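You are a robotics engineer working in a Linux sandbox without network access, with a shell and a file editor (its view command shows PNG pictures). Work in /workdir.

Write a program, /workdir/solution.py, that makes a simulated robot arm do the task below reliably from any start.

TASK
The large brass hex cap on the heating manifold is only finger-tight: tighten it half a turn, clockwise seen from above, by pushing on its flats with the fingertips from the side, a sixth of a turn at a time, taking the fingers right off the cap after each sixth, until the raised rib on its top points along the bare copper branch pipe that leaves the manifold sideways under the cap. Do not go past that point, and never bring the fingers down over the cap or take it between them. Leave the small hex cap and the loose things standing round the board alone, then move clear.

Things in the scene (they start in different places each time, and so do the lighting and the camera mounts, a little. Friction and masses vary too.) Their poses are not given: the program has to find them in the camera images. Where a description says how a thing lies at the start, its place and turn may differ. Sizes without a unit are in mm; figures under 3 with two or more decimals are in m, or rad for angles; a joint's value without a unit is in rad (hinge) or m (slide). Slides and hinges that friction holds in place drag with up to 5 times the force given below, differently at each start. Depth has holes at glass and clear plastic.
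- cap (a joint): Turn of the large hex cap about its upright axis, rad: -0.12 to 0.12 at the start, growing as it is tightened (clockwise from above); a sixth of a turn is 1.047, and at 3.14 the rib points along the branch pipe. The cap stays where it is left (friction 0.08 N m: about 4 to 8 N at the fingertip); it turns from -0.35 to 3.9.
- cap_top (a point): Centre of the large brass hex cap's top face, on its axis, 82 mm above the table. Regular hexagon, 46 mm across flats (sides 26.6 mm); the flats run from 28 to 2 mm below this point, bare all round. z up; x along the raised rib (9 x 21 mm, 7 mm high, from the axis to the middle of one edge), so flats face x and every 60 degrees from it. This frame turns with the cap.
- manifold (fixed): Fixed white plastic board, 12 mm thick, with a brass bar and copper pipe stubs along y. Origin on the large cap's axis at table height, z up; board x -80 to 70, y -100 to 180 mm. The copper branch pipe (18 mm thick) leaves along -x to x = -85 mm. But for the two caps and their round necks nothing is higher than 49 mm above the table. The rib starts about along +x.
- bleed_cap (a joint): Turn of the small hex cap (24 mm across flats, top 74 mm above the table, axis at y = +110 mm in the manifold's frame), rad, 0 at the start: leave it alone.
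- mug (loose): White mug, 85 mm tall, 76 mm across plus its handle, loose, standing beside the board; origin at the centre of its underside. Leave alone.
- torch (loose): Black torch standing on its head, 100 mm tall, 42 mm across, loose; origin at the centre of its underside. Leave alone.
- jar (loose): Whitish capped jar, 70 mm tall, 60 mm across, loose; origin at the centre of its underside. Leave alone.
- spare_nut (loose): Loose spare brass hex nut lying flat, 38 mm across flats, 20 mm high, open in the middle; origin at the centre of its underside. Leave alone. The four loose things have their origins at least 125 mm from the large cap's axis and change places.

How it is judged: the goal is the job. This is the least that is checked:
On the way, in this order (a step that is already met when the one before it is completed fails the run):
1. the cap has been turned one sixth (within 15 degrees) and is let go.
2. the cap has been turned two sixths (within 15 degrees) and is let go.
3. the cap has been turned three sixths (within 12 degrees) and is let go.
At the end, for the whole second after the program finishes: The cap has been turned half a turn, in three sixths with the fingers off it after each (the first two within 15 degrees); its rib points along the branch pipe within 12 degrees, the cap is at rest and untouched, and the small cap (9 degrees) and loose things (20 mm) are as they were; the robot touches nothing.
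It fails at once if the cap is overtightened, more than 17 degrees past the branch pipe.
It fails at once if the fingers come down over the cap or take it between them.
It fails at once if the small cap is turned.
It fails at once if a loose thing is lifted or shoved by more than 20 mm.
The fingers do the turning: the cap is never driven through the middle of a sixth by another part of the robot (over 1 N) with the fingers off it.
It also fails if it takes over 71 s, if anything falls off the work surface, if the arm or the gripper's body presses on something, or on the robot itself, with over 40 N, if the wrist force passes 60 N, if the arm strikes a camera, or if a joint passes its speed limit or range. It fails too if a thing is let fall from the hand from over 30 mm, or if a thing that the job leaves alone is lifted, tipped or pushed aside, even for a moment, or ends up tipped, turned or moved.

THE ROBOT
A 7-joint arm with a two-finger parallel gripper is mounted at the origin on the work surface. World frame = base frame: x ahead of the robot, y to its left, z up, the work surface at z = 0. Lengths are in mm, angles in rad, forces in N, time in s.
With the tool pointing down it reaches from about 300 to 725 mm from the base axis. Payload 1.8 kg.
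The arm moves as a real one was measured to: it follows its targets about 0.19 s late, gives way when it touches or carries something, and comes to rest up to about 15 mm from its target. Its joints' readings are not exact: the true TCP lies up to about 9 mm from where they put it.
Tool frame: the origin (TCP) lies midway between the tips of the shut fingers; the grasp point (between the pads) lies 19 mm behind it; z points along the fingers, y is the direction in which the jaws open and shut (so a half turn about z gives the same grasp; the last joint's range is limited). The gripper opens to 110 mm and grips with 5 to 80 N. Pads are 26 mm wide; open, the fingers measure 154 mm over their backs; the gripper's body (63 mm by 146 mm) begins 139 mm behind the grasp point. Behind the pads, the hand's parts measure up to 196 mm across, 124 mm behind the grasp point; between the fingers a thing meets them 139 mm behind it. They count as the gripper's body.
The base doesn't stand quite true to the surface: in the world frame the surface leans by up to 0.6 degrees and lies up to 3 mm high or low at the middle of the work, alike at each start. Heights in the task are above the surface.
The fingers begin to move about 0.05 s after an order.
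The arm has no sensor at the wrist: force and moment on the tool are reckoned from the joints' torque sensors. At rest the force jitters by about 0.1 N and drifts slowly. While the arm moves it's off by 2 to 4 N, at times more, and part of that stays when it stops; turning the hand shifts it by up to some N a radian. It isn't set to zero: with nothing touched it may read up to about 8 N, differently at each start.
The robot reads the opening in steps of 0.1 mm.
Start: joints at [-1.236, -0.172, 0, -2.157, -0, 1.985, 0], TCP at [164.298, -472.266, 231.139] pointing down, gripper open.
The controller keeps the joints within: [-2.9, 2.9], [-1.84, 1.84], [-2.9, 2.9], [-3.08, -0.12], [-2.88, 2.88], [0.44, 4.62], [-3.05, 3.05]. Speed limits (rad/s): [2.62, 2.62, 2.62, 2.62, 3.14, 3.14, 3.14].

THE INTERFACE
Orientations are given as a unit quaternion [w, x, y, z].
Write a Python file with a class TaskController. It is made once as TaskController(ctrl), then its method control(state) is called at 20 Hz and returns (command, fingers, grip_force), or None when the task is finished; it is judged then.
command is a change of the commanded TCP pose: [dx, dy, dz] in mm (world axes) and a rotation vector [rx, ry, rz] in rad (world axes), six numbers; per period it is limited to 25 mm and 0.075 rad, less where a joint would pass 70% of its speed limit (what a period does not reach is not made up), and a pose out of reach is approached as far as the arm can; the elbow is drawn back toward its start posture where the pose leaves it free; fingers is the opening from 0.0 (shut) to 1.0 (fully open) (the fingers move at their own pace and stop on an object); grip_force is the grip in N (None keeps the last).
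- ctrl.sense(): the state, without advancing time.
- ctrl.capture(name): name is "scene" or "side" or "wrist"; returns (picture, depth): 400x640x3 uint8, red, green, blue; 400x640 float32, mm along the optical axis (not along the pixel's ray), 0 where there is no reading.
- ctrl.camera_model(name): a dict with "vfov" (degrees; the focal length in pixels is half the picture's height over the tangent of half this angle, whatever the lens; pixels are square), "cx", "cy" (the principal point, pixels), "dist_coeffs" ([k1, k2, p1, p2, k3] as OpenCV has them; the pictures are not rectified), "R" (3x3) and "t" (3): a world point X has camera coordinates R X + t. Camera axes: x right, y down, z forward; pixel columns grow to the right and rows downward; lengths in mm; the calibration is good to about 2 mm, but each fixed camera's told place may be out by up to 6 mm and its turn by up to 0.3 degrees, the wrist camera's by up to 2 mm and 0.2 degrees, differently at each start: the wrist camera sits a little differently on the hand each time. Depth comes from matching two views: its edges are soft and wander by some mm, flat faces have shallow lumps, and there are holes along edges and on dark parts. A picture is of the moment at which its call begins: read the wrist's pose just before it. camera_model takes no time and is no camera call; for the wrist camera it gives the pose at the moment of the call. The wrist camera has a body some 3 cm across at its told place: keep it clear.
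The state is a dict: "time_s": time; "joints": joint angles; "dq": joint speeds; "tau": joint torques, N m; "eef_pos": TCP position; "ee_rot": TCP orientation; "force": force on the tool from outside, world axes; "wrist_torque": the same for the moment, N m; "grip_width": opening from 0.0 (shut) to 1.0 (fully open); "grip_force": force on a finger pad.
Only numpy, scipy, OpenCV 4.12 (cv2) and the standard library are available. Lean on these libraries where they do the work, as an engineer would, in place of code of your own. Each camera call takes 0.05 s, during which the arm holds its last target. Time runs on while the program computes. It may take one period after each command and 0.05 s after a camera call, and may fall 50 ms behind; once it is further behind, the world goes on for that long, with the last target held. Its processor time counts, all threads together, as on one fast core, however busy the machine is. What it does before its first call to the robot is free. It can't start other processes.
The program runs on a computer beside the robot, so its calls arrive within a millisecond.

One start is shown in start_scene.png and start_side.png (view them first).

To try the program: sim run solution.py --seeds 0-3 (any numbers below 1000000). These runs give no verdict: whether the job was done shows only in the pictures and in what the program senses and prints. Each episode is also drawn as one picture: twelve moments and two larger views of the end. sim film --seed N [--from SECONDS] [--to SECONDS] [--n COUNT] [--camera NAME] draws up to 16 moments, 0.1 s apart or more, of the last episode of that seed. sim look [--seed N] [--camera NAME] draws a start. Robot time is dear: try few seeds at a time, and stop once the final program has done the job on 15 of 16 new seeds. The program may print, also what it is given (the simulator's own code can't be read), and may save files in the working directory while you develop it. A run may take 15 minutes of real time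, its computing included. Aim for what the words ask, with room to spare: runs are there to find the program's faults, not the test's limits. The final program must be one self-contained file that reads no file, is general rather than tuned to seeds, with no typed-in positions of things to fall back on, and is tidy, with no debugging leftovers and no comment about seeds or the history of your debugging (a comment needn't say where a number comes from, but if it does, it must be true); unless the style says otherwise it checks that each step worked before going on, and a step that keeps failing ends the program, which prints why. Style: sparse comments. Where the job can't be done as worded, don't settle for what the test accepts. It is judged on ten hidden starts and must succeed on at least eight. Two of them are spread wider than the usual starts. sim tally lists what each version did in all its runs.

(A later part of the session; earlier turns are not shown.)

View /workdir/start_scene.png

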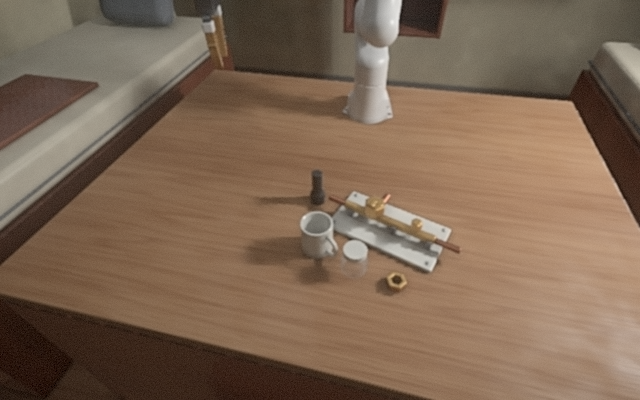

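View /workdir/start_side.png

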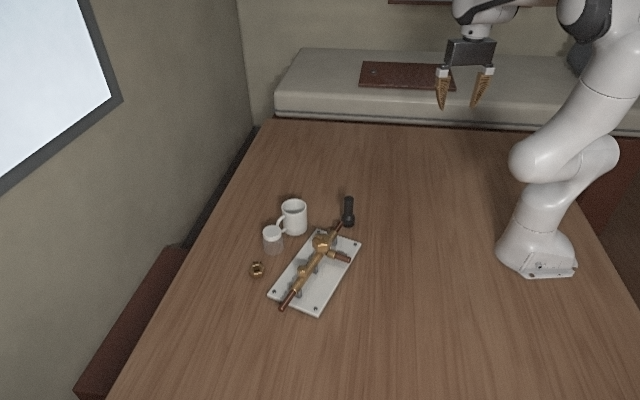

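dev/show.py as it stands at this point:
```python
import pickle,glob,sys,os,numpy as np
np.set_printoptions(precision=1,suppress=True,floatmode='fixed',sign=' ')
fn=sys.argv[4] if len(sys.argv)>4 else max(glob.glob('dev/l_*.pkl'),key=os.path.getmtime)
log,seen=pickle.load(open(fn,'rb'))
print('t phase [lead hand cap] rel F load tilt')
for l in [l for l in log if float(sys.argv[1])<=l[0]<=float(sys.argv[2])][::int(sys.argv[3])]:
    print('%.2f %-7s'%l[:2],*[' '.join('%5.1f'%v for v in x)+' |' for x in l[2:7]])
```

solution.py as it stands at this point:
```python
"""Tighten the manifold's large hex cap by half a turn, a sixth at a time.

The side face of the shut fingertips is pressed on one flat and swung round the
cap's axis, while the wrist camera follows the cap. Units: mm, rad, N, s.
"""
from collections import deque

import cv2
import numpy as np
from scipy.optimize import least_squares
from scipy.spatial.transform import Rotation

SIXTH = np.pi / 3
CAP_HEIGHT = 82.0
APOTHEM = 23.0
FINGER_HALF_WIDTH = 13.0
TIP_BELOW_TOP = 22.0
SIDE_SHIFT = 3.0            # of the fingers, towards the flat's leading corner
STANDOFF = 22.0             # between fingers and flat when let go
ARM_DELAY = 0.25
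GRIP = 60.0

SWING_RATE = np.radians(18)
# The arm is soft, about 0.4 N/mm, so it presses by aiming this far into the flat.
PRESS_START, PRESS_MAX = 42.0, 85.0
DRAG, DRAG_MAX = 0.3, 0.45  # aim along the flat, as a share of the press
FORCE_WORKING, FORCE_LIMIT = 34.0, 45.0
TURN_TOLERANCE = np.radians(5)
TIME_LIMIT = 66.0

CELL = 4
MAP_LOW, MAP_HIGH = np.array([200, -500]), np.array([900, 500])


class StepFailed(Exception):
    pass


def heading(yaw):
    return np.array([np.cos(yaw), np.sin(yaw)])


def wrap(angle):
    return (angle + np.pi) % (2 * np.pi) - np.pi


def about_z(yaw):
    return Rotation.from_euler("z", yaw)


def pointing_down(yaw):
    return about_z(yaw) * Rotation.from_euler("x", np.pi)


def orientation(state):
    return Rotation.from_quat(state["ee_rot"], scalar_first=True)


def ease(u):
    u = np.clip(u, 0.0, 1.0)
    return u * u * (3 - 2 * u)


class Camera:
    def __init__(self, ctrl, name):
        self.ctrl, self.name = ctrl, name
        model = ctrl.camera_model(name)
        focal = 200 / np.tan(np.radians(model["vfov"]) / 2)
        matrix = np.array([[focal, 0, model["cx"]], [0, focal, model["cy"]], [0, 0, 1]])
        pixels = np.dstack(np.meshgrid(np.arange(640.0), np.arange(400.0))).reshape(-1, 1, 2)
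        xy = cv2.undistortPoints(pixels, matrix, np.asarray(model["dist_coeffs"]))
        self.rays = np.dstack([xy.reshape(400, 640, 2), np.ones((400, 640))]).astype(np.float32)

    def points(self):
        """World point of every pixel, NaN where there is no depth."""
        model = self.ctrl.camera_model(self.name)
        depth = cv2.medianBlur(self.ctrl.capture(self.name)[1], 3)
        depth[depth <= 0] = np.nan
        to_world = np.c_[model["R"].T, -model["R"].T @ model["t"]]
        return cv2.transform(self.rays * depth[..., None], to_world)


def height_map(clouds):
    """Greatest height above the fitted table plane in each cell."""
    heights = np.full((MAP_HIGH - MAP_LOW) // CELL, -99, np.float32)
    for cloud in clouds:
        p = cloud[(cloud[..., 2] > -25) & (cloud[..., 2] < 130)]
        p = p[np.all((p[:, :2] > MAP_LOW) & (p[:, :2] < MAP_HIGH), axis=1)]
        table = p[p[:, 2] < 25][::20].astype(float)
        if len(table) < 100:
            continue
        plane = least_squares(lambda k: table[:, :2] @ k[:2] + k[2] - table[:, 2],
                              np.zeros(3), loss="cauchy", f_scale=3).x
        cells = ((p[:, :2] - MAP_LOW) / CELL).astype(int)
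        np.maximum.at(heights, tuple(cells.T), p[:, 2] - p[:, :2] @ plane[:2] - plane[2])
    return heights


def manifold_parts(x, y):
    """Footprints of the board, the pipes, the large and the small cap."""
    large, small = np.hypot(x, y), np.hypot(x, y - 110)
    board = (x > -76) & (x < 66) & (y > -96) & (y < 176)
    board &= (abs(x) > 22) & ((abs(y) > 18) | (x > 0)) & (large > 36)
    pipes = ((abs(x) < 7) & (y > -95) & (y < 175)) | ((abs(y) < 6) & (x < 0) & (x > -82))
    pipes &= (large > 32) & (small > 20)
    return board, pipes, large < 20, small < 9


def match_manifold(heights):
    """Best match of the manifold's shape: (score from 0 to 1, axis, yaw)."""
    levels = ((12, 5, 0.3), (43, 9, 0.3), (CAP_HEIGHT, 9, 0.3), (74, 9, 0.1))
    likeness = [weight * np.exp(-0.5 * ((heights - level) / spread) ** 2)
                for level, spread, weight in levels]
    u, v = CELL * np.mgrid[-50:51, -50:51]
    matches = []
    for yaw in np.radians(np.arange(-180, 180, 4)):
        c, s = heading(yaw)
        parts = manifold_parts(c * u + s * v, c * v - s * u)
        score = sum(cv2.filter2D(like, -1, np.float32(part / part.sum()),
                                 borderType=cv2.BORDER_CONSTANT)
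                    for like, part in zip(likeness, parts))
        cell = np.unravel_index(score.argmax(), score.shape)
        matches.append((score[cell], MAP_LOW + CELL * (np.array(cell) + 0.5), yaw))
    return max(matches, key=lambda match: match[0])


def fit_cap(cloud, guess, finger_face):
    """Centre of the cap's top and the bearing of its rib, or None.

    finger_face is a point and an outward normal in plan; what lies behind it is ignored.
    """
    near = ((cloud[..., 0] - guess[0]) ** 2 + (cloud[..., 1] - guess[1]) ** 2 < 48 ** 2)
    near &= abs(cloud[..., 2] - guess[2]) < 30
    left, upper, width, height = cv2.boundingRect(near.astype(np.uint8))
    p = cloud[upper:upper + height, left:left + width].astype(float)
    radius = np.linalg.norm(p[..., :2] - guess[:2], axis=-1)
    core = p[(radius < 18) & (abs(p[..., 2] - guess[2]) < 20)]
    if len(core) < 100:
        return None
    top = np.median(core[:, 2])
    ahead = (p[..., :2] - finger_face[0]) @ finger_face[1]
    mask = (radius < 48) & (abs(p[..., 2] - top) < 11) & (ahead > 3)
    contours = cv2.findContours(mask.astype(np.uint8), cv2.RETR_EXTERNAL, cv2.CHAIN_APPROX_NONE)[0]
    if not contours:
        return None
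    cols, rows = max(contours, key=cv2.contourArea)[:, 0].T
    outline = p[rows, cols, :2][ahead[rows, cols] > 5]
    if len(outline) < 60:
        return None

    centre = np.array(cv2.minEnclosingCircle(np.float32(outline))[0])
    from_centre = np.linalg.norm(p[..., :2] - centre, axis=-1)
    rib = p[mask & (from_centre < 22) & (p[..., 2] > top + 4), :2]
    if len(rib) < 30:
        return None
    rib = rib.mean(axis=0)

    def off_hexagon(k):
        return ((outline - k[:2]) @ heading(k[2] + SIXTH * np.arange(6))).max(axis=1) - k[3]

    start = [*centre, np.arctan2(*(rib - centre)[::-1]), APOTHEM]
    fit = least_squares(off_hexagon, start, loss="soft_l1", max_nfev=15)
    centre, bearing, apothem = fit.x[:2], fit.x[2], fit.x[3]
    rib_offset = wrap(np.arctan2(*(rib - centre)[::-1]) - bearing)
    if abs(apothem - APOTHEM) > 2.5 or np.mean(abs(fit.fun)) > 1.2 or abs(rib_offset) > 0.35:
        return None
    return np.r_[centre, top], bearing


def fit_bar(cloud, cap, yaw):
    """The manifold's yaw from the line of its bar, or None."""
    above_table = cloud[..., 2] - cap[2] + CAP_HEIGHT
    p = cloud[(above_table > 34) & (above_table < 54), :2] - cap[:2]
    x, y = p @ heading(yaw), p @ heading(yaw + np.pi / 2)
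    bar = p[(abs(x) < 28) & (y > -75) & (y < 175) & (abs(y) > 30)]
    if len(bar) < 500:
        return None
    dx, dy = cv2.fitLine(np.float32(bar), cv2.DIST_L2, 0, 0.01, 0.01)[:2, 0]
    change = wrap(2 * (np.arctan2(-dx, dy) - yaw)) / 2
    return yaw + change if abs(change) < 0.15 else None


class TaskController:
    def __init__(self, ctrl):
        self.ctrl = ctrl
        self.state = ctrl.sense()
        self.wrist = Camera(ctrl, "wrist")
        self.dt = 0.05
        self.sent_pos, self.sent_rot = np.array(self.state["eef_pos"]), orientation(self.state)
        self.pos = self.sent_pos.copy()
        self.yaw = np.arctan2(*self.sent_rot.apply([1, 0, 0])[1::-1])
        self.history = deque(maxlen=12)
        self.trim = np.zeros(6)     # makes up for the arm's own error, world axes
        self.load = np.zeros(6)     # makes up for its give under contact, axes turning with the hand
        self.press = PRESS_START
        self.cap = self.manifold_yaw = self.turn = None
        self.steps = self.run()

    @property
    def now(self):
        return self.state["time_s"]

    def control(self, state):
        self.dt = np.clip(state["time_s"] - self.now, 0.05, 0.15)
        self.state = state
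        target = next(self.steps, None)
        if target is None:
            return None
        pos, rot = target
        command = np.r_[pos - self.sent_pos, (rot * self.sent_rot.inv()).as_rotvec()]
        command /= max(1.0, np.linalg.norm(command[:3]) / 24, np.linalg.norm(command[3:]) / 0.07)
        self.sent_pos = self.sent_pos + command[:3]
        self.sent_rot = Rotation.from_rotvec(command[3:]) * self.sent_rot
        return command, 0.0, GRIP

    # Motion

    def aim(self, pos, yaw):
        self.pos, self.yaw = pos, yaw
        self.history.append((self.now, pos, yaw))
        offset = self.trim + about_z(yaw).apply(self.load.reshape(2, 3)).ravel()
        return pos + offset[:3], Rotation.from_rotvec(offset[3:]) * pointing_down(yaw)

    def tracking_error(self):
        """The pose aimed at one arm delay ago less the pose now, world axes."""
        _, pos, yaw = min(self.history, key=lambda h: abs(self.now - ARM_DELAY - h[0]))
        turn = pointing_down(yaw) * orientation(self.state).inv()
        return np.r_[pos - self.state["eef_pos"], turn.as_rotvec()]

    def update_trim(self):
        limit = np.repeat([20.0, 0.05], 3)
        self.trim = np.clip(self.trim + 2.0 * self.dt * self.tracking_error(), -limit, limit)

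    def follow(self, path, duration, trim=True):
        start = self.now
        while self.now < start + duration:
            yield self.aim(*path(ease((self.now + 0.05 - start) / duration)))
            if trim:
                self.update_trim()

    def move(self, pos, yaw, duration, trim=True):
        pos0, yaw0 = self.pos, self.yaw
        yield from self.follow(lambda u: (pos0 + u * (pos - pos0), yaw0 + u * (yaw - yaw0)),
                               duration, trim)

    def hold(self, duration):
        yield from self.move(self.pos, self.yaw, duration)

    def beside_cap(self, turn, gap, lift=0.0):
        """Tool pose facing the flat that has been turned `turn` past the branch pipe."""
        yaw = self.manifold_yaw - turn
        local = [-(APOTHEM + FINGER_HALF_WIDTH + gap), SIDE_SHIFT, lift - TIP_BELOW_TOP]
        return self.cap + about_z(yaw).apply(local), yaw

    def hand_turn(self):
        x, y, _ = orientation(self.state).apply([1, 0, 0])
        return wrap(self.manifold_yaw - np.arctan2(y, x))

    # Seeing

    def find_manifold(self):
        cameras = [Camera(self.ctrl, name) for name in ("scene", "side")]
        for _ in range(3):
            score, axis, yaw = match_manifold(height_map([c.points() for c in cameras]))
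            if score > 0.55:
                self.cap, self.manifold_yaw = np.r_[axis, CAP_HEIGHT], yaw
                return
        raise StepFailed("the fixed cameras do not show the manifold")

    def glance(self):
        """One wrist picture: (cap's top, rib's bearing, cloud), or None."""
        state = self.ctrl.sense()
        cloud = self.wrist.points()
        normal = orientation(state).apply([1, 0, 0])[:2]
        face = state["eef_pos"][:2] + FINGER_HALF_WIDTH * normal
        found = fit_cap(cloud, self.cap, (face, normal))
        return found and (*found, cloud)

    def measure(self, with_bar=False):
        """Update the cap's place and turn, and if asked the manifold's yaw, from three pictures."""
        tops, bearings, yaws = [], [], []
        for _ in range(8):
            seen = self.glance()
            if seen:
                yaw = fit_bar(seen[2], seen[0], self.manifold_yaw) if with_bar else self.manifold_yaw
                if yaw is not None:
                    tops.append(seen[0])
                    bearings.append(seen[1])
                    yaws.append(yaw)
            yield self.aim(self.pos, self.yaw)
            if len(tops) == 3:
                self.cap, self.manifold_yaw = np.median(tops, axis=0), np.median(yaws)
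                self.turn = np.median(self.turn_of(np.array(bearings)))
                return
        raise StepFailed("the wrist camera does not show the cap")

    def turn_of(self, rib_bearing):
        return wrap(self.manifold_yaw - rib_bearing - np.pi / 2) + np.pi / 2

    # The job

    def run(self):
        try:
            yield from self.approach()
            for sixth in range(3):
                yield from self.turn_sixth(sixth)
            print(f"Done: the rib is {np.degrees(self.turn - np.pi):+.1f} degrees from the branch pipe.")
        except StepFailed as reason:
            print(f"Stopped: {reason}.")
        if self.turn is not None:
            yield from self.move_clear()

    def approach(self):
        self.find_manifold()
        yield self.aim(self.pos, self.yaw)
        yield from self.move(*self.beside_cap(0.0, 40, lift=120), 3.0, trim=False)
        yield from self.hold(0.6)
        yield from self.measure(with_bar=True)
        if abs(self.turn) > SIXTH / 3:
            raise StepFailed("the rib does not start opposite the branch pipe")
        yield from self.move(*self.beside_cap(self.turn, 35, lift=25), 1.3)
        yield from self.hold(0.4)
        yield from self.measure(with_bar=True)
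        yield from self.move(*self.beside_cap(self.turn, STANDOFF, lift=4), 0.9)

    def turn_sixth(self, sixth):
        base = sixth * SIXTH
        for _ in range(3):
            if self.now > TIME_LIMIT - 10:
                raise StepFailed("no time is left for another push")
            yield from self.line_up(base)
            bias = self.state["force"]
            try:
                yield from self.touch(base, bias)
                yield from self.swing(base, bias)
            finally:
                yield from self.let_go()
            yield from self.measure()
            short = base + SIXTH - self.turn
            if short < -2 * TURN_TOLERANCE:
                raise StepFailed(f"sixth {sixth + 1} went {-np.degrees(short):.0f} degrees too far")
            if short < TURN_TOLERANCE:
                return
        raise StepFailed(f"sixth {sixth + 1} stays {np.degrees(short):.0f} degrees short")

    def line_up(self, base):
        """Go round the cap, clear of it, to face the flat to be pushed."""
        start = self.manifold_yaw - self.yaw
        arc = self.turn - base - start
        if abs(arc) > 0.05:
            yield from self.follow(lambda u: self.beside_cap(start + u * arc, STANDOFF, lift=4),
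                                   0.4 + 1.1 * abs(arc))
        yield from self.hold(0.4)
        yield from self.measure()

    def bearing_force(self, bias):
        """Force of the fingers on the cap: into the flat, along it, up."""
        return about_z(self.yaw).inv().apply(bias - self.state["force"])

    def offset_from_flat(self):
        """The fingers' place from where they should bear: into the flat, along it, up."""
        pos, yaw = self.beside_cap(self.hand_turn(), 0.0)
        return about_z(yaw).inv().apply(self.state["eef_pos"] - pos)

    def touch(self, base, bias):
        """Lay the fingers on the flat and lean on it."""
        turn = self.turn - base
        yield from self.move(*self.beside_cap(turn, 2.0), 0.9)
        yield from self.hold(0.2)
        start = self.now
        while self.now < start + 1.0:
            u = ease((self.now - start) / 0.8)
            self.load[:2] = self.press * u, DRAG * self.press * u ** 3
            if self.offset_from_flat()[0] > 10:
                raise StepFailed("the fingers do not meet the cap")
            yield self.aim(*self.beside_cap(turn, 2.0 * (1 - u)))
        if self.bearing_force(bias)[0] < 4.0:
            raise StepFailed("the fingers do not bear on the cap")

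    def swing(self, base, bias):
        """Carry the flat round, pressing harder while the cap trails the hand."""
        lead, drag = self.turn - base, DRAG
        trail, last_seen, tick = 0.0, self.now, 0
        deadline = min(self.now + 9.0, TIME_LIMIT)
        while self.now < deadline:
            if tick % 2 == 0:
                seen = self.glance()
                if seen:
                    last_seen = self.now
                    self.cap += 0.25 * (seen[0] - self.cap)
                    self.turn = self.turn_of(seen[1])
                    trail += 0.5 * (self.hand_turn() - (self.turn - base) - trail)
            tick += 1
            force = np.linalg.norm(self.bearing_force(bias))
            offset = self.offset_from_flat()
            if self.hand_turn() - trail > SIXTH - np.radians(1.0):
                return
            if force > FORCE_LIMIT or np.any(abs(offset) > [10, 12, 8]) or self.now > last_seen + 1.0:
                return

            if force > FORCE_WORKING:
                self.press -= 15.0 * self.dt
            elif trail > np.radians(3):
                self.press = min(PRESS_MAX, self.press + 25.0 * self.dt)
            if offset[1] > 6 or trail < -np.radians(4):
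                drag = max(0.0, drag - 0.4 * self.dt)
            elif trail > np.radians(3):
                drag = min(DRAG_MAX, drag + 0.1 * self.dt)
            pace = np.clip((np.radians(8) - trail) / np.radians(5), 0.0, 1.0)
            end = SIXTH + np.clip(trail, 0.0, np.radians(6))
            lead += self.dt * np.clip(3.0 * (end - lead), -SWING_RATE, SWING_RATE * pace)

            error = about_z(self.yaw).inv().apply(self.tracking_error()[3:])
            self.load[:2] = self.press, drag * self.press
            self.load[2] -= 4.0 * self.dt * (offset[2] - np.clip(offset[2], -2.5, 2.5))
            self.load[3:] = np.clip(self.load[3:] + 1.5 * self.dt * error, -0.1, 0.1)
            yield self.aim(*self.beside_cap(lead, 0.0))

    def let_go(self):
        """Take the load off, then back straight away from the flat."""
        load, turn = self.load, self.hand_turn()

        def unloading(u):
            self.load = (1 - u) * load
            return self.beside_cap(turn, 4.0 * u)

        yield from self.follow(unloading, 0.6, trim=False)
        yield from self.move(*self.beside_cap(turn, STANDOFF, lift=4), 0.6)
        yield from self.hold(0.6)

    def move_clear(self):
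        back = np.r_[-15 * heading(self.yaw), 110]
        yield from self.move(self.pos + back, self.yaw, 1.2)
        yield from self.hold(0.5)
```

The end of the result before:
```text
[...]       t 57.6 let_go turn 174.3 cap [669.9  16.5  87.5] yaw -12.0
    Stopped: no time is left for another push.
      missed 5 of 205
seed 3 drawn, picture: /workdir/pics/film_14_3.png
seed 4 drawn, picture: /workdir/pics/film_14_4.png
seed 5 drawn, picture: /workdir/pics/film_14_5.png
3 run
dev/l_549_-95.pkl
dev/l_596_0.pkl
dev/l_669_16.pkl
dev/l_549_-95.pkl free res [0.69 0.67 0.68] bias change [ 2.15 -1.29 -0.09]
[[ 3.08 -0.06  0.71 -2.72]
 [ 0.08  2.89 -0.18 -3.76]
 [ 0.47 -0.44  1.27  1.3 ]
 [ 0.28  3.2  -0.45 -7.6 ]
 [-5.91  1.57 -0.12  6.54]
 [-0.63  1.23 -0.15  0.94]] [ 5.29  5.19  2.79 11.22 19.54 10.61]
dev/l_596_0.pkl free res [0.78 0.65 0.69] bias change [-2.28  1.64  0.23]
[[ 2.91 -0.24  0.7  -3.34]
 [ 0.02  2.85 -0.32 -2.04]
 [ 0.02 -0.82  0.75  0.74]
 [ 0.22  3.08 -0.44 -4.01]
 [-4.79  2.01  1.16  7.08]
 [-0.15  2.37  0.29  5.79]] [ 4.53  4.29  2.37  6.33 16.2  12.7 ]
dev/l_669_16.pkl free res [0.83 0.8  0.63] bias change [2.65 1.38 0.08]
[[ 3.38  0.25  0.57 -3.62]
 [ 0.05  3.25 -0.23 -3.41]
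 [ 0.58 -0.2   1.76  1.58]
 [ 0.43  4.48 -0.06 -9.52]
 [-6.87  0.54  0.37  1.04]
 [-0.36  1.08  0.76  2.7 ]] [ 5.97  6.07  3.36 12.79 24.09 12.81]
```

```bash
cd /workdir; cat > dev/fit2.py <<'E'
import pickle,glob,numpy as np
from scipy.spatial.transform import Rotation as R
from scipy.optimize import least_squares
np.set_printoptions(precision=2,suppress=True,linewidth=150)
DH=[(0,.333,0),(0,0,-90),(0,.316,90),(.0825,0,90),(-.0825,.384,-90),(0,0,90),(.088,0,90)]
def fk(q):
    T=np.eye(4);o=[];z=[]
    for (a,d,al),th in zip(DH,q):
        A=np.eye(4);A[:3,:3]=R.from_euler('x',al,degrees=True).as_matrix();A[0,3]=a
        B=np.eye(4);B[:3,:3]=R.from_euler('z',th).as_matrix();B[2,3]=d
        T=T@A@B;o.append(T[:3,3]);z.append(T[:3,2])
    return np.array(o),np.array(z)
def jac(o,z,p): return np.r_[np.cross(z,p-o).T,z.T]
data=[]
for fn in sorted(glob.glob('dev/l_*.pkl')):
    log,_=pickle.load(open(fn,'rb'))
    t=np.array([l[0] for l in log]); ph=np.array([l[1] for l in log])
    P=np.array([l[8]['eef_pos'] for l in log]); Q=R.from_quat([l[8]['ee_rot'] for l in log],scalar_first=True)
    F=np.array([l[8]['force'] for l in log]); SP=np.array([l[9] for l in log]); SQ=R.from_quat([l[10] for l in log])
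    j=np.clip(np.searchsorted(t,t-.25),0,len(t)-1)
    h=np.radians([l[2][1] for l in log]); rel=np.array([l[3] for l in log])
    free=(rel[:,0]<-42)&(t>8)&(ph!='move_clear'); B=np.c_[np.ones(len(t)),np.cos(h),np.sin(h)]
    cb=np.linalg.lstsq(B[free],F[free],rcond=None)[0]; Fc=B@cb-F
    D=np.c_[(SP[j]-P),1000*((SQ[j]*Q.inv()).as_rotvec())]
    idx=np.where(ph=='swing')[0]; Jt=[];Jf=[];Jc=[]
    for i in idx:
        o,z=fk(log[i][8]['joints']); p=P[i]/1000; Jt.append(jac(o,z,p)); Jf.append(jac(o,z,o[6]+.107*z[6])); Jc.append(jac(o,z,p+Q[i].apply([.013,0,-.018])))
    print(fn,(p-o[6])@z[6],np.linalg.norm(p-o[6]))
    data.append((np.array(Jt),np.array(Jf),np.array(Jc),Fc[idx],D[idx],np.arctan2(P[idx,1],P[idx,0])))
Kq=np.array([40,30,50,25,35,25,10.])
def comp(k,Jt,Jf,Jc):
    K=np.swapaxes(Jf,1,2)@np.diag([k[0]]*3+[k[1]]*3)@Jf+np.diag(Kq*k[2])
    return 1000*Jt@np.linalg.inv(K)@np.swapaxes(Jc,1,2)[:,:,:3]
def res(k):
    r=[]
    for Jt,Jf,Jc,F,D,_ in data: r.append(((comp(k,Jt,Jf,Jc)@F[...,None])[...,0]-D)*[1,1,1,.3,.3,.3])
    return np.concatenate(r)
for k in ([400,15,1],[750,15,1],least_squares(lambda k:res(k).ravel(),[400,15,1]).x):
    print(k,res(k).mean(0),res(k).std(0))
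    for Jt,Jf,Jc,F,D,az in data:
        Z=R.from_euler('z',az.mean()).as_matrix(); print((np.kron(np.eye(2),Z.T)@comp(k,Jt,Jf,Jc).mean(0)@Z).T.ravel())
E
python3 dev/fit2.py; python3 dev/show.py 9 22 4 dev/l_669*
```

```text
dev/l_549_-95.pkl 0.34830000000000005 0.34830000000000005
dev/l_596_0.pkl 0.3483000000000001 0.3483000000000001
dev/l_669_16.pkl 0.34829999999999967 0.3482999999999997
[400, 15, 1] [ 5.97  0.5  -3.29  0.61  0.06  6.77] [5.71 3.23 4.14 2.84 7.81 4.58]
[ 3.3  -0.02  0.81 -0.1  -6.8   0.36 -0.02  2.86  0.01  3.03  0.05  0.66  0.91 -0.02  1.89 -0.05 -2.68  0.02]
[ 3.29 -0.    0.78 -0.07 -6.84  0.45 -0.    3.01  0.01  3.32 -0.02  0.65  0.88 -0.03  1.95 -0.08 -2.63  0.05]
[ 3.24 -0.03  0.64 -0.17 -7.08  0.22 -0.04  3.33  0.04  4.33  0.14  0.5   0.74 -0.01  2.03 -0.02 -2.31 -0.02]
[750, 15, 1] [ -8.05  15.87 -10.18   1.95   6.91   9.46] [7.21 9.53 4.36 3.29 7.73 4.44]
[ 2.48 -0.02  0.41 -0.09 -5.59  0.36 -0.02  1.93  0.01  2.82  0.04  0.06  0.48 -0.02  1.13 -0.06 -1.54  0.03]
[ 2.49 -0.01  0.4  -0.07 -5.63  0.44 -0.    2.02  0.01  3.06 -0.01  0.06  0.47 -0.03  1.16 -0.1  -1.51  0.05]
[ 2.52 -0.03  0.31 -0.14 -5.86  0.23 -0.03  2.27  0.04  3.99  0.11 -0.06  0.38 -0.01  1.18 -0.03 -1.26 -0.  ]
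[386.45  14.68   1.13] [ 4.46  1.04 -2.13  1.74  1.06  6.12] [6.28 3.32 3.94 3.15 8.33 4.65]
[ 3.22 -0.01  0.87 -0.1  -6.63  0.35 -0.02  2.82  0.01  2.8   0.05  0.8   0.98 -0.01  1.9  -0.04 -2.82  0.02]
[ 3.21 -0.    0.85 -0.07 -6.67  0.43 -0.    2.97  0.01  3.09 -0.02  0.79  0.95 -0.02  1.97 -0.07 -2.77  0.05]
[ 3.14 -0.03  0.7  -0.17 -6.87  0.22 -0.04  3.3   0.04  4.06  0.14  0.63  0.8  -0.01  2.06 -0.02 -2.46 -0.02]
t phase [lead hand cap] rel F load tilt
9.03 touch     5.5   5.9   5.5 | -54.5   3.1 -18.2 |   1.3   0.5  -0.0 |   0.0   0.0   0.0 |   0.1  -0.5 |
9.22 touch     5.5   6.1   5.5 | -49.0   3.4 -18.9 |   0.6  -0.5  -0.6 |   0.0   0.0   0.0 |   0.2  -0.7 |
9.43 touch     5.5   6.3   5.5 | -41.6   4.0 -20.7 |   0.8   0.8  -0.7 |   0.0   0.0   0.0 |   0.2  -0.9 |
9.62 touch     5.5   6.3   5.5 | -36.6   4.3 -22.9 |   1.2   0.4  -1.0 |   0.0   0.0   0.0 |   0.2  -0.8 |
9.82 touch     5.5   6.0   5.5 | -36.7   4.2 -23.6 |   0.9  -0.3  -0.8 |   0.0   0.0   0.0 |   0.1  -0.3 |
10.03 touch     5.5   5.7   5.5 | -36.7   4.1 -23.2 |   0.5   0.1  -0.1 |   6.6   0.0   0.0 |   0.0  -0.1 |
10.22 touch     5.5   5.7   5.5 | -36.6   3.9 -23.0 |   3.0  -0.3   0.1 |  21.0   1.6   0.0 |  -0.0   0.4 |
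10.43 touch     5.5   5.7   5.5 | -36.5   3.5 -22.7 |   8.4   0.5  -1.4 |  35.4   7.6   0.0 |  -0.3   1.8 |
10.62 touch     5.5   5.7   5.5 | -36.6   3.3 -22.3 |  13.1   3.1  -3.2 |  42.0  12.6   0.0 |  -1.0   3.6 |
10.82 swing     6.4   5.8   4.8 | -37.1   2.7 -22.1 |  14.8   4.6  -5.9 |  42.0  12.6   0.0 |  -1.5   4.9 |
11.12 swing    11.8   6.5   3.8 | -37.8  -0.4 -22.0 |  14.4   5.9  -6.3 |  42.0  12.6   0.0 |  -1.8   5.1 |
11.43 swing    17.0  11.0   5.3 | -38.1  -2.0 -22.8 |  16.5   6.7  -7.6 |  43.3  13.2   0.0 |  -2.0   4.4 |
11.72 swing    19.6  16.6   5.3 | -38.8   1.4 -26.8 |  18.4   7.4  -7.4 |  50.8  17.0   1.2 |  -1.4   2.4 |
12.03 swing    19.6  19.3   6.3 | -39.0   3.2 -27.9 |  19.0   7.3  -6.2 |  58.3  21.3   5.2 |  -1.1   2.2 |
12.32 swing    19.6  19.8   6.8 | -38.9   3.5 -27.8 |  20.0   8.7  -3.3 |  65.8  26.0   9.2 |  -0.8   2.3 |
12.62 swing    19.6  20.0   7.1 | -38.5   4.3 -27.7 |  22.6  10.4  -2.1 |  73.3  31.1  13.0 |  -0.7   2.4 |
12.93 swing    19.9  20.2  18.3 | -37.1   9.1 -27.6 |  24.9   9.8  -0.7 |  80.8  36.3  16.8 |  -0.4   2.9 |
13.22 swing    23.6  20.5  18.2 | -37.8   6.7 -27.4 |  26.1  12.1   0.7 |  85.0  34.4  20.4 |  -0.9   3.8 |
13.53 swing    29.0  23.9  21.7 | -38.2   5.1 -27.3 |  26.0  12.8   3.8 |  85.0  35.3  23.8 |  -0.8   4.3 |
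13.82 swing    34.3  29.2  25.0 | -38.4   4.4 -27.1 |  24.6   9.4   6.5 |  85.0  35.7  27.0 |  -0.8   4.4 |
14.12 swing    38.7  34.6  28.4 | -38.4   4.7 -26.7 |  24.2   9.7   6.8 |  85.0  38.2  29.9 |  -0.9   4.4 |
14.43 swing    41.3  39.0  30.7 | -38.3   7.4 -23.9 |  24.0   8.5   8.3 |  85.0  38.2  30.6 |  -0.8   4.2 |
14.72 swing    41.9  41.6  31.9 | -38.3   8.0 -23.7 |  24.5   8.4   8.4 |  85.0  38.2  30.6 |  -0.8   4.1 |
15.03 swing    41.9  42.2  33.2 | -38.1   8.6 -23.7 |  25.0   8.3   7.0 |  85.0  38.2  30.6 |  -0.8   4.1 |
15.32 swing    41.9  42.2  32.5 | -38.1   8.7 -23.7 |  25.3   8.4   7.2 |  85.0  38.2  30.6 |  -0.8   4.1 |
15.62 swing    41.9  42.2  32.5 | -38.1   8.8 -23.7 |  25.2   8.4   7.2 |  85.0  38.2  30.6 |  -0.8   4.1 |
15.93 swing    41.9  42.2  32.5 | -38.0   8.8 -23.7 |  25.2   8.3   7.1 |  85.0  38.2  30.6 |  -0.8   4.1 |
16.23 swing    41.9  42.2  33.0 | -37.9   9.0 -23.7 |  24.6   8.4   7.6 |  85.0  38.2  30.6 |  -0.7   4.1 |
16.52 swing    41.9  42.2  33.8 | -37.8   9.4 -23.7 |  23.7   8.2   7.7 |  85.0  33.1  30.6 |  -0.7   4.0 |
16.82 swing    41.9  42.2  33.7 | -37.7   9.3 -23.7 |  25.2   7.5   7.5 |  85.0  22.9  30.6 |  -0.7   4.0 |
17.12 swing    41.9  42.3  33.7 | -37.7   9.3 -23.8 |  26.6   6.1   4.6 |  85.0  17.0  30.6 |  -0.4   4.1 |
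17.43 swing    41.9  42.3  34.7 | -37.6   9.3 -23.8 |  27.3   3.5   5.9 |  85.0   6.8  30.6 |   0.1   3.8 |
17.73 swing    42.0  42.1  33.5 | -37.6   9.2 -23.9 |  27.2  -0.4   8.0 |  85.0   0.0  30.6 |   1.0   3.4 |
18.02 swing    42.1  42.0  34.6 | -37.6   9.3 -23.8 |  26.3  -2.1   9.8 |  85.0   0.0  30.6 |   1.3   3.3 |
18.32 swing    42.3  41.9  34.3 | -37.6   9.2 -23.8 |  26.0  -1.5   9.8 |  85.0   0.0  30.6 |   1.3   3.3 |
18.62 swing    42.5  41.9  34.1 | -37.7   9.2 -23.8 |  25.9  -1.4   9.7 |  85.0   0.0  30.6 |   1.3   3.3 |
18.93 swing    42.6  41.9  34.4 | -37.7   9.0 -23.8 |  25.5  -1.2   9.6 |  85.0   0.0  30.6 |   1.3   3.3 |
19.23 swing    42.9  42.1  35.3 | -37.7   8.9 -23.7 |  25.8  -1.1   9.8 |  85.0   0.0  30.6 |   1.3   3.3 |
19.52 swing    43.1  42.5  34.1 | -37.6   8.4 -22.6 |  23.2  -2.4  10.4 |  85.0   1.3  30.6 |   1.1   3.2 |
19.82 let_go   42.8  42.8  33.4 | -37.6   8.3 -21.7 |  23.1  -2.6   9.2 |  83.3   3.3  30.0 |   0.5   3.2 |
20.02 let_go   42.8  42.9  33.4 | -37.8   8.3 -21.8 |  20.5  -1.6   7.4 |  53.0   2.1  19.1 |   0.1   3.3 |
20.23 let_go   42.8  42.7  33.4 | -39.1   8.3 -22.3 |  10.6  -0.1   2.9 |  13.3   0.5   4.8 |  -0.2   3.0 |
20.43 let_go   42.8  42.4  33.4 | -40.5   8.1 -23.1 |   0.4  -0.3  -0.5 |   0.0   0.0   0.0 |  -0.6   2.5 |
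20.62 let_go   42.8  42.3  33.4 | -41.7   9.0 -25.0 |  -1.7  -0.8  -0.5 |   0.0   0.0   0.0 |  -0.5   2.2 |
20.82 let_go   42.8  42.4  33.4 | -44.8   8.9 -25.3 |  -1.5  -0.2   0.0 |   0.0   0.0   0.0 |  -0.3   1.5 |
21.02 let_go   42.8  42.6  33.4 | -53.6   7.7 -22.0 |  -0.8  -1.1  -0.9 |   0.0   0.0   0.0 |  -0.2   0.8 |
21.23 let_go   42.8  42.7  33.4 | -59.8   5.2 -17.9 |  -1.8  -2.4  -0.2 |   0.0   0.0   0.0 |  -0.1   0.3 |
21.43 let_go   42.8  42.7  33.4 | -60.5   2.7 -16.6 |  -0.7  -2.6  -0.5 |   0.0   0.0   0.0 |  -0.0   0.1 |
21.62 let_go   42.8  42.8  33.4 | -60.2   1.8 -17.2 |  -0.8  -2.9  -0.6 |   0.0   0.0   0.0 |  -0.0   0.0 |
21.98 line_up  42.7  42.9  35.5 | -57.4   0.9 -17.5 |   0.0  -2.8  -0.0 |   0.0   0.0   0.0 |  -0.0  -0.0 |
```

```bash
cd /workdir; cat > dev/ed.py <<'E'
s=open('solution.py').read()
def rep(a,b):
    global s
    assert s.count(a)==1,a
    s=s.replace(a,b)
a=s.index("# The arm is soft"); b=s.index("TURN_TOLERANCE =")
s=s[:a]+'''PRESS_START, PRESS_MAX = 18.0, 32.0
DRAG_START, DRAG_MAX = 0.25, 0.4    # force along the flat, as a share of the press
FORCE_LIMIT = 46.0
'''+s[b:]
rep('''CELL = 4
''','''# How far to aim past the fingertips (x, y, z, then turn) per newton they are to push with,
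# x pointing away from the base. The tilt is left a little short, so that the wide upper
# part of the fingertips bears on the flat rather than their points.
COMPLIANCE = np.array([[3.1, 0.0, 0.85],
                       [0.0, 3.0, 0.0],
                       [0.8, 0.0, 1.95],
                       [0.0, 0.0029, 0.0],
                       [-0.0060, 0.0, -0.0026],
                       [0.0, 0.0007, 0.0]])

CELL = 4
''')
rep('''        self.load = np.zeros(6)     # makes up for its give under contact, axes turning with the hand
        self.press = PRESS_START
''','''        self.push = np.zeros(3)     # force wanted: into the flat, along it, up
        self.press = PRESS_START
''')
rep('''        offset = self.trim + about_z(yaw).apply(self.load.reshape(2, 3)).ravel()
''','''        azimuth = np.arctan2(pos[1], pos[0])
        give = COMPLIANCE @ about_z(yaw - azimuth).apply(self.push)
        offset = self.trim + about_z(azimuth).apply(give.reshape(2, 3)).ravel()
''')
rep("self.load[:2] = self.press * u, DRAG * self.press * u ** 3","self.push = self.press * np.array([u, DRAG_START * u ** 3, 0.0])")
rep("self.turn - base, DRAG\n","self.turn - base, DRAG_START\n")
a=s.index("            if force > FORCE_WORKING"); b=s.index("            yield self.aim(*self.beside_cap(lead, 0.0))")
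s=s[:a]+'''            if trail > np.radians(3):
                self.press = min(PRESS_MAX, self.press + 10.0 * self.dt)
            if offset[1] > 8 or trail < -np.radians(4):
                drag = max(0.1, drag - 0.3 * self.dt)
            elif trail > np.radians(3):
                drag = min(DRAG_MAX, drag + 0.1 * self.dt)
            self.push = self.press * np.array([1.0, drag, 0.0])

            pace = np.clip((np.radians(6) - trail) / np.radians(4), -0.4, 1.0)
            end = SIXTH + np.clip(trail, 0.0, np.radians(5))
            lead += self.dt * min(3.0 * (end - lead), SWING_RATE * pace)
            self.trim[5] += 1.0 * self.dt * self.tracking_error()[5]
'''+s[b:]
rep("load, turn = self.load,","push, turn = self.push,")
rep("self.load = (1 - u) * load","self.push = (1 - u) * push")
rep("[10, 12, 8]","[10, 13, 7]")
open('solution.py','w').write(s)
E
python3 dev/ed.py; sed -i 's/s\.load/s.push/g' dev/tail.py; rm dev/l_*; cat solution.py dev/tail.py > dev/t.py; sim run dev/t.py --seeds 1,4,5; python3 dev/show.py 9 28 3 dev/l_6[67]*
```

```text
seed 1: ran (41.01 s, 0.81 s of it while the program computed)
  peaks (forces smoothed over 0.04 s; joint_speed as a share of its limit): {'wrist_N': 31.79, 'joint_speed': 0.33}
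  printed:
      t 4.9  turn -0.4 cap [650.5  50.6  89.3] yaw -19.3
      t 6.9  turn 0.2 cap [649.3  53.4  89.4] yaw -19.1
      swing 4.7s Fmax [27. 15.  3.] side -1.1..6.6 z -22.3..-22.1 trail -1.9..11.5 load [29. 10.  0.]
      t 17.4 let_go turn 59.4 cap [650.   54.2  89.4] yaw -19.1
      swing 3.7s Fmax [32. 16.  5.] side -2.0..3.1 z -23.0..-22.5 trail -1.0..4.8 load [29.  7.  0.]
      t 27.6 let_go turn 118.5 cap [649.8  54.4  89.4] yaw -19.1
      swing 3.9s Fmax [31. 16.  5.] side -2.4..3.1 z -23.2..-22.6 trail -1.4..5.4 load [29.  7.  0.]
      t 38.0 let_go turn 179.5 cap [649.9  54.2  89.4] yaw -19.1
    Done: the rib is -0.5 degrees from the branch pipe.
      missed 0 of 107
seed 4: ran (39.39 s, 0.89 s of it while the program computed)
  peaks (forces smoothed over 0.04 s; joint_speed as a share of its limit): {'wrist_N': 21.89, 'joint_speed': 0.34}
  printed:
      t 5.0  turn 2.6 cap [598.5  -4.4  86.9] yaw -23.7
      t 7.0  turn 3.2 cap [597.6  -0.8  87.1] yaw -23.5
      swing 3.4s Fmax [21.  9.  4.] side -0.1..3.9 z -23.8..-23.4 trail -1.3..3.1 load [18.  4.  0.]
      t 16.2 let_go turn 58.9 cap [596.7   0.7  87.1] yaw -23.5
      swing 3.6s Fmax [25. 12.  4.] side -0.6..3.8 z -23.6..-23.1 trail -1.5..3.9 load [18.  4.  0.]
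      t 26.3 let_go turn 119.6 cap [596.7   0.9  87.1] yaw -23.5
      swing 3.6s Fmax [24. 10.  4.] side -0.6..3.7 z -23.6..-23.2 trail -1.8..3.7 load [18.  4.  0.]
      t 36.4 let_go turn 180.5 cap [596.6   0.8  87.1] yaw -23.5
    Done: the rib is +0.5 degrees from the branch pipe.
      missed 0 of 97
seed 5: ran (42.27 s, 0.82 s of it while the program computed)
  peaks (forces smoothed over 0.04 s; joint_speed as a share of its limit): {'wrist_N': 33.84, 'joint_speed': 0.34}
  printed:
      t 4.9  turn 4.1 cap [673.7  12.2  86.7] yaw -12.5
      t 6.9  turn 5.1 cap [672.3  15.5  87.3] yaw -12.1
      swing 4.6s Fmax [30. 15.  4.] side -1.6..6.4 z -23.0..-22.8 trail -1.1..12.3 load [30. 11.  0.]
      t 17.4 let_go turn 59.2 cap [670.2  16.5  87.5] yaw -12.1
      swing 4.2s Fmax [32. 14.  3.] side -3.2..2.9 z -24.1..-23.5 trail -0.4..9.3 load [32. 10.  0.]
      t 28.1 let_go turn 119.0 cap [670.1  16.6  87.5] yaw -12.1
      swing 4.8s Fmax [32. 13.  2.] side -4.1..3.2 z -24.0..-23.4 trail -1.0..12.3 load [32. 11.  0.]
      t 39.3 let_go turn 179.3 cap [670.1  16.6  87.5] yaw -12.1
    Done: the rib is -0.7 degrees from the branch pipe.
      missed 0 of 117
seed 1 drawn, picture: /workdir/pics/film_17_1.png
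seed 4 drawn, picture: /workdir/pics/film_17_4.png
seed 5 drawn, picture: /workdir/pics/film_17_5.png
3 run
t phase [lead hand cap] rel F load tilt
9.02 touch     5.6   5.8   5.8 | -49.2   3.1 -18.9 |   1.3   0.7  -0.3 |   0.0   0.0   0.0 |   0.2  -0.7 |
9.17 touch     5.7   6.0   5.8 | -43.5   3.5 -20.2 |   0.2  -0.6  -1.7 |   0.0   0.0   0.0 |   0.3  -0.8 |
9.32 touch     5.8   6.1   5.8 | -38.2   4.1 -21.9 |   0.2   0.9  -2.1 |   0.0   0.0   0.0 |   0.3  -0.9 |
9.47 touch     5.8   6.2   5.8 | -36.9   4.2 -23.4 |   0.7   0.6  -1.5 |   0.0   0.0   0.0 |   0.2  -0.6 |
9.62 touch     5.8   6.2   5.8 | -37.0   4.2 -23.7 |   0.4   1.0  -1.8 |   0.2   0.0   0.0 |   0.1  -0.3 |
9.77 touch     5.8   6.2   5.8 | -36.9   4.2 -23.5 |   0.5   0.5  -1.4 |   2.8   0.0   0.0 |   0.0  -0.2 |
9.92 touch     5.8   6.1   5.8 | -36.6   4.2 -23.4 |   3.4   0.4  -1.0 |   7.3   0.3   0.0 |   0.0  -0.1 |
10.07 touch     5.8   6.1   5.8 | -36.2   4.1 -23.2 |   7.5   0.8  -0.7 |  12.3   1.4   0.0 |   0.0  -0.0 |
10.22 touch     5.8   6.1   5.8 | -35.9   4.2 -23.0 |  12.0   2.0  -0.6 |  16.3   3.4   0.0 |   0.0   0.2 |
10.37 touch     5.8   6.1   5.8 | -35.6   4.3 -22.9 |  15.6   3.9  -0.7 |  18.0   4.5   0.0 |  -0.0   0.4 |
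10.52 touch     5.8   6.1   5.8 | -35.5   4.3 -22.8 |  17.6   4.0  -0.8 |  18.0   4.5   0.0 |  -0.1   0.5 |
10.72 swing     9.4   6.2   5.7 | -36.2   2.1 -22.9 |  16.9   5.5  -0.9 |  18.0   4.5   0.0 |  -0.2   0.6 |
10.97 swing    13.9   8.2   5.2 | -36.5  -0.4 -22.9 |  17.6   5.4  -1.2 |  18.0   4.5   0.0 |  -0.0   0.8 |
11.17 swing    16.7  11.3   4.2 | -37.1  -1.5 -23.0 |  17.6   6.6  -0.7 |  18.5   4.7   0.0 |  -0.2   1.0 |
11.42 swing    17.1  15.3   6.1 | -37.5  -0.9 -22.9 |  19.3   5.8  -0.5 |  21.0   5.9   0.0 |  -0.3   1.1 |
11.62 swing    15.7  16.5   4.1 | -37.6   0.4 -22.8 |  21.4   6.5  -1.3 |  23.0   6.9   0.0 |  -0.4   1.2 |
11.87 swing    13.9  16.4   4.5 | -37.4   2.0 -22.8 |  24.5   7.5  -1.2 |  25.5   8.3   0.0 |  -0.4   1.3 |
12.07 swing    12.7  15.6  12.5 | -36.3   5.4 -22.9 |  24.9   7.1  -0.4 |  27.5   9.5   0.0 |  -0.3   1.2 |
12.32 swing    13.9  14.3  14.3 | -36.1   5.4 -22.9 |  28.1  12.1  -1.4 |  30.0  11.1   0.0 |  -0.3   1.2 |
12.52 swing    17.5  14.1  14.3 | -36.4   2.9 -22.9 |  29.2  14.1  -1.4 |  30.0  11.1   0.0 |  -0.4   1.2 |
12.77 swing    22.0  16.7  15.4 | -36.6   0.9 -22.9 |  30.2  14.2  -2.6 |  30.0  11.1   0.0 |  -0.3   1.5 |
12.97 swing    25.6  20.1  20.0 | -36.8   0.9 -22.9 |  28.3  13.4  -2.4 |  30.0  11.1   0.0 |  -0.1   1.7 |
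13.22 swing    30.1  25.0  22.2 | -36.9   0.9 -22.9 |  27.6  13.8  -1.5 |  30.0  11.1   0.0 |  -0.1   1.8 |
13.42 swing    33.7  28.7  27.7 | -36.9   1.1 -22.9 |  27.7  14.8  -1.0 |  30.0  11.1   0.0 |  -0.1   1.9 |
13.67 swing    38.2  33.5  31.7 | -36.9   1.0 -22.9 |  27.4  13.6  -1.1 |  30.0  11.1   0.0 |  -0.1   2.0 |
13.87 swing    41.8  37.2  36.6 | -36.9   1.3 -22.9 |  26.8  13.4  -1.7 |  30.0  11.1   0.0 |  -0.1   2.1 |
14.12 swing    46.3  41.9  39.3 | -36.9   1.1 -22.9 |  27.8  13.1  -1.6 |  30.0  11.1   0.0 |  -0.2   2.2 |
14.32 swing    49.9  45.4  44.4 | -36.8   1.3 -22.9 |  27.0  13.0  -0.5 |  30.0  11.1   0.0 |  -0.2   2.2 |
14.57 swing    54.4  50.1  48.0 | -36.8   1.1 -22.9 |  28.1  13.2  -0.3 |  30.0  11.1   0.0 |  -0.3   2.3 |
14.77 swing    57.2  53.6  54.0 | -36.7   1.9 -22.9 |  26.4  13.6  -3.0 |  30.0  11.1   0.0 |  -0.3   2.4 |
15.02 swing    58.8  57.3  56.1 | -36.7   3.1 -22.9 |  27.7  12.4  -2.3 |  30.0  11.1   0.0 |  -0.4   2.4 |
15.22 let_go   58.9  58.9  59.6 | -36.6   4.4 -22.8 |  28.2  12.5  -1.4 |  29.4  10.9   0.0 |  -0.4   2.4 |
15.42 let_go   58.9  59.6  59.6 | -36.8   4.8 -22.9 |  26.2  10.3  -0.2 |  18.7   6.9   0.0 |  -0.4   2.4 |
15.57 let_go   58.9  59.5  59.6 | -37.9   5.0 -23.0 |  14.6   5.1   1.2 |   7.8   2.9   0.0 |  -0.4   2.4 |
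15.72 let_go   58.9  59.3  59.6 | -39.0   5.2 -23.0 |   4.6   0.8   0.5 |   0.6   0.2   0.0 |  -0.4   2.3 |
15.87 let_go   58.9  59.1  59.6 | -40.1   5.4 -23.1 |   0.9  -1.3  -0.3 |   0.0   0.0   0.0 |  -0.6   1.9 |
16.02 let_go   58.9  59.0  59.6 | -43.4   6.2 -23.1 |  -0.4  -1.1  -0.3 |   0.0   0.0   0.0 |  -0.6   1.8 |
16.17 let_go   58.9  58.9  59.6 | -46.3   6.7 -23.3 |  -1.6  -1.7   0.4 |   0.0   0.0   0.0 |  -0.7   1.4 |
16.32 let_go   58.9  58.9  59.6 | -51.0   7.4 -23.3 |  -0.9  -2.3  -0.0 |   0.0   0.0   0.0 |  -0.8   1.0 |
16.47 let_go   58.9  58.9  59.6 | -56.3   7.4 -22.3 |  -1.6  -3.8   0.0 |   0.0   0.0   0.0 |  -0.6   0.6 |
16.62 let_go   58.9  58.8  59.6 | -58.9   6.2 -20.4 |   0.2  -3.8   0.0 |   0.0   0.0   0.0 |  -0.4   0.3 |
16.77 let_go   58.9  58.8  59.6 | -58.6   4.4 -18.7 |  -0.5  -2.4  -1.3 |   0.0   0.0   0.0 |  -0.3   0.1 |
16.92 let_go   58.9  58.9  59.6 | -58.4   3.0 -17.8 |   0.1  -2.2  -1.4 |   0.0   0.0   0.0 |  -0.2  -0.0 |
17.07 let_go   58.9  58.9  59.6 | -58.3   2.2 -17.6 |   0.3  -1.5  -0.8 |   0.0   0.0   0.0 |  -0.1  -0.1 |
17.37 line_up  58.7  58.9  59.2 | -56.2   2.5 -17.9 |   0.7  -2.1  -1.0 |   0.0   0.0   0.0 |  -0.1  -0.1 |
17.52 line_up  56.1  58.8  59.2 | -56.1   5.0 -17.9 |   0.3  -2.5  -0.5 |   0.0   0.0   0.0 |  -0.1  -0.2 |
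17.67 line_up  51.1  58.3  59.2 | -56.7   9.3 -18.2 |   0.3  -2.3  -0.3 |   0.0   0.0   0.0 |  -0.1  -0.3 |
17.82 line_up  44.2  55.1  59.2 | -57.3  14.2 -18.6 |   0.4  -2.3   0.5 |   0.0   0.0   0.0 |  -0.2  -0.4 |
17.97 line_up  36.1  49.5  59.2 | -56.1  17.5 -18.9 |  -0.1  -3.6   0.7 |   0.0   0.0   0.0 |  -0.2  -0.3 |
18.12 line_up  27.5  42.2  59.2 | -54.2  18.3 -18.9 |  -0.5  -1.8  -0.0 |   0.0   0.0   0.0 |  -0.1  -0.1 |
18.27 line_up  19.0  34.0  59.2 | -53.3  17.4 -18.5 |  -0.9  -2.4   0.0 |   0.0   0.0   0.0 |  -0.1   0.0 |
18.42 line_up  11.2  25.3  59.2 | -53.9  15.7 -18.0 |  -1.2  -1.7   0.1 |   0.0   0.0   0.0 |   0.0   0.1 |
18.57 line_up   4.9  17.0  59.2 | -55.4  13.6 -17.5 |  -0.3  -1.4  -1.1 |   0.0   0.0   0.0 |   0.1   0.1 |
18.72 line_up   0.7   9.7  59.2 | -57.2  10.9 -17.1 |  -0.9  -1.0  -0.4 |   0.0   0.0   0.0 |   0.1   0.1 |
18.87 line_up  -0.8   4.0  59.2 | -58.6   7.1 -17.0 |  -1.3  -0.4  -0.3 |   0.0   0.0   0.0 |   0.1   0.0 |
19.02 line_up  -0.8   0.7  59.2 | -59.3   4.0 -17.1 |  -0.0   0.0  -0.6 |   0.0   0.0   0.0 |   0.1   0.0 |
19.17 line_up  -0.8  -0.6  59.2 | -59.6   3.7 -17.3 |   0.7  -0.1  -0.9 |   0.0   0.0   0.0 |   0.1  -0.0 |
19.32 line_up  -0.8  -1.1  59.2 | -59.5   3.7 -17.3 |   0.3  -0.3  -1.0 |   0.0   0.0   0.0 |   0.1  -0.0 |
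19.62 touch    -0.8  -1.3  59.2 | -61.6   3.7 -16.9 |   0.0   0.0   0.0 |   0.0   0.0   0.0 |   0.1  -0.0 |
19.77 touch    -0.8  -1.3  59.2 | -61.7   3.6 -16.9 |  -0.2  -0.0  -0.0 |   0.0   0.0   0.0 |   0.1  -0.0 |
19.92 touch    -0.8  -1.3  59.2 | -61.5   3.7 -16.9 |  -0.2   0.2  -0.0 |   0.0   0.0   0.0 |   0.1  -0.0 |
20.07 touch    -0.8  -1.3  59.2 | -61.1   2.9 -16.8 |   0.5  -0.0   0.4 |   0.0   0.0   0.0 |   0.1  -0.1 |
20.22 touch    -0.8  -1.1  59.2 | -59.0   1.3 -16.1 |   1.1   0.2   0.5 |   0.0   0.0   0.0 |   0.1  -0.2 |
20.37 touch    -0.8  -0.9  59.2 | -52.7   0.7 -15.7 |   2.0   1.4   1.5 |   0.0   0.0   0.0 |   0.1  -0.5 |
20.52 touch    -0.8  -0.8  59.2 | -44.9   1.1 -17.5 |  -0.5   0.5   1.0 |   0.0   0.0   0.0 |   0.2  -0.8 |
20.67 touch    -0.8  -0.8  59.2 | -38.6   2.0 -20.6 |   0.2   1.6   0.5 |   0.0   0.0   0.0 |   0.2  -0.9 |
20.82 touch    -0.8  -0.8  59.2 | -36.7   3.0 -23.5 |   2.1   2.4  -0.4 |   1.3   0.0   0.0 |   0.2  -0.7 |
20.97 touch    -0.8  -0.9  59.2 | -36.5   3.4 -24.5 |   4.4   2.4  -1.0 |   7.0   0.1   0.0 |   0.1  -0.6 |
21.12 touch    -0.8  -0.9  59.2 | -36.1   3.3 -24.2 |   9.7   2.4  -0.6 |  15.0   0.9   0.0 |   0.0  -0.5 |
21.27 touch    -0.8  -0.9  59.2 | -35.4   3.3 -23.9 |  17.0   3.2  -1.8 |  23.0   3.4   0.0 |  -0.0  -0.4 |
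21.42 touch    -0.8  -0.9  59.2 | -34.8   3.4 -23.6 |  25.3   5.1  -2.6 |  28.7   6.6   0.0 |  -0.1  -0.1 |
21.57 touch    -0.8  -0.9  59.2 | -34.5   3.6 -23.4 |  30.0   8.0  -3.3 |  30.0   7.5   0.0 |  -0.3   0.3 |
21.72 swing     0.1  -0.9  59.0 | -35.0   2.9 -23.6 |  30.5   8.7  -3.2 |  30.0   7.5   0.0 |  -0.4   0.6 |
21.97 swing     4.6  -0.6  59.4 | -35.5   0.0 -23.6 |  30.1   9.3  -3.1 |  30.0   7.5   0.0 |  -0.6   0.8 |
22.17 swing     8.2   1.6  59.1 | -35.9  -1.9 -23.8 |  30.7   9.1  -1.5 |  30.0   7.5   0.0 |  -0.8   0.9 |
22.42 swing    11.7   6.1  58.5 | -36.5  -3.2 -23.8 |  30.8   9.7  -3.3 |  31.5   8.3   0.0 |  -1.0   1.1 |
22.62 swing    12.2   9.3  61.1 | -37.1  -2.2 -23.8 |  32.2   9.3  -0.8 |  32.0   9.1   0.0 |  -1.1   1.4 |
22.87 swing    12.0  11.2  65.6 | -36.7   1.9 -23.8 |  30.8   9.0  -0.1 |  32.0   9.9   0.0 |  -1.1   1.7 |
23.07 swing    14.6  11.7  70.2 | -36.7   0.6 -23.8 |  30.5  10.5   0.4 |  32.0  10.4   0.0 |  -1.2   1.8 |
23.32 swing    19.0  14.4  71.4 | -36.7  -0.7 -23.8 |  31.7  11.4  -0.3 |  32.0  10.4   0.0 |  -1.2   1.8 |
23.52 swing    22.4  17.7  75.1 | -36.8  -0.7 -23.9 |  30.9  11.8  -0.7 |  32.0  10.4   0.0 |  -1.2   1.8 |
23.77 swing    26.6  22.2  78.1 | -36.8  -0.5 -23.9 |  29.5  12.3  -0.3 |  32.0  10.4   0.0 |  -1.1   1.7 |
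23.97 swing    30.2  25.6  84.4 | -36.7  -0.4 -24.0 |  30.8  12.9   0.0 |  32.0  10.4   0.0 |  -1.0   1.7 |
24.22 swing    34.7  30.2  86.1 | -36.7  -0.5 -24.0 |  30.8  12.7  -1.1 |  32.0  10.4   0.0 |  -0.9   1.7 |
24.42 swing    38.3  33.8  93.0 | -36.6  -0.2 -24.0 |  31.2  12.6  -0.4 |  32.0  10.4   0.0 |  -0.8   1.7 |
24.67 swing    42.8  38.4  94.8 | -36.7  -0.2 -24.1 |  30.0  12.9  -0.4 |  32.0  10.4   0.0 |  -0.8   1.7 |
24.87 swing    46.4  41.9 101.3 | -36.6  -0.1 -24.1 |  29.5  12.1   0.4 |  32.0  10.4   0.0 |  -0.7   1.7 |
25.12 swing    50.9  46.5 102.6 | -36.6  -0.1 -24.1 |  29.8  11.4  -1.3 |  32.0  10.4   0.0 |  -0.7   1.8 |
25.32 swing    54.5  50.1 110.3 | -36.5   0.1 -24.1 |  30.8  14.1  -0.3 |  32.0  10.4   0.0 |  -0.6   1.8 |
25.57 swing    57.8  54.6 113.0 | -36.5   0.8 -24.1 |  30.6  12.4  -0.9 |  32.0  10.4   0.0 |  -0.6   1.8 |
25.77 swing    59.0  57.4 117.7 | -36.4   2.1 -24.1 |  31.0  12.0  -1.0 |  32.0  10.4   0.0 |  -0.5   1.8 |
26.02 let_go   58.8  59.3 119.4 | -36.3   3.6 -24.1 |  31.3  10.5  -0.2 |  27.0   8.8   0.0 |  -0.5   1.7 |
26.17 let_go   58.8  59.5 119.4 | -37.0   3.9 -24.2 |  24.3   9.6  -0.1 |  16.0   5.2   0.0 |  -0.5   1.7 |
26.32 let_go   58.8  59.4 119.4 | -38.0   4.1 -24.3 |  13.5   5.0   1.9 |   5.0   1.6   0.0 |  -0.5   1.7 |
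26.47 let_go   58.8  59.1 119.4 | -38.9   4.2 -24.4 |   4.0  -0.5   2.1 |   0.0   0.0   0.0 |  -0.6   1.3 |
26.62 let_go   58.8  58.8 119.4 | -39.2   4.5 -24.4 |   0.9  -1.8   0.9 |   0.0   0.0   0.0 |  -0.7   0.8 |
26.77 let_go   58.8  58.8 119.4 | -39.2   5.6 -24.2 |   0.8  -1.7   0.9 |   0.0   0.0   0.0 |  -0.6   0.5 |
26.92 let_go   58.8  58.8 119.4 | -41.3   7.9 -23.9 |   1.3  -1.7   0.7 |   0.0   0.0   0.0 |  -0.4   0.2 |
27.07 let_go   58.8  58.7 119.4 | -47.5   9.3 -23.7 |  -1.7  -2.9   1.8 |   0.0   0.0   0.0 |  -0.3   0.0 |
27.22 let_go   58.8  58.7 119.4 | -54.5   8.8 -22.3 |  -0.2  -1.9   1.6 |   0.0   0.0   0.0 |  -0.2  -0.0 |
27.37 let_go   58.8  58.7 119.4 | -57.6   6.9 -20.2 |  -0.2  -1.5   1.4 |   0.0   0.0   0.0 |  -0.1  -0.1 |
27.52 let_go   58.8  58.7 119.4 | -57.8   4.8 -18.5 |  -0.1  -2.1   1.0 |   0.0   0.0   0.0 |  -0.1  -0.1 |
27.67 let_go   58.8  58.7 119.4 | -57.9   3.2 -17.7 |   0.2  -1.8   1.2 |   0.0   0.0   0.0 |  -0.1  -0.1 |
27.87 let_go   58.8  58.7 119.4 | -58.1   2.1 -17.6 |  -0.1  -1.9   1.8 |   0.0   0.0   0.0 |  -0.1  -0.2 |
```

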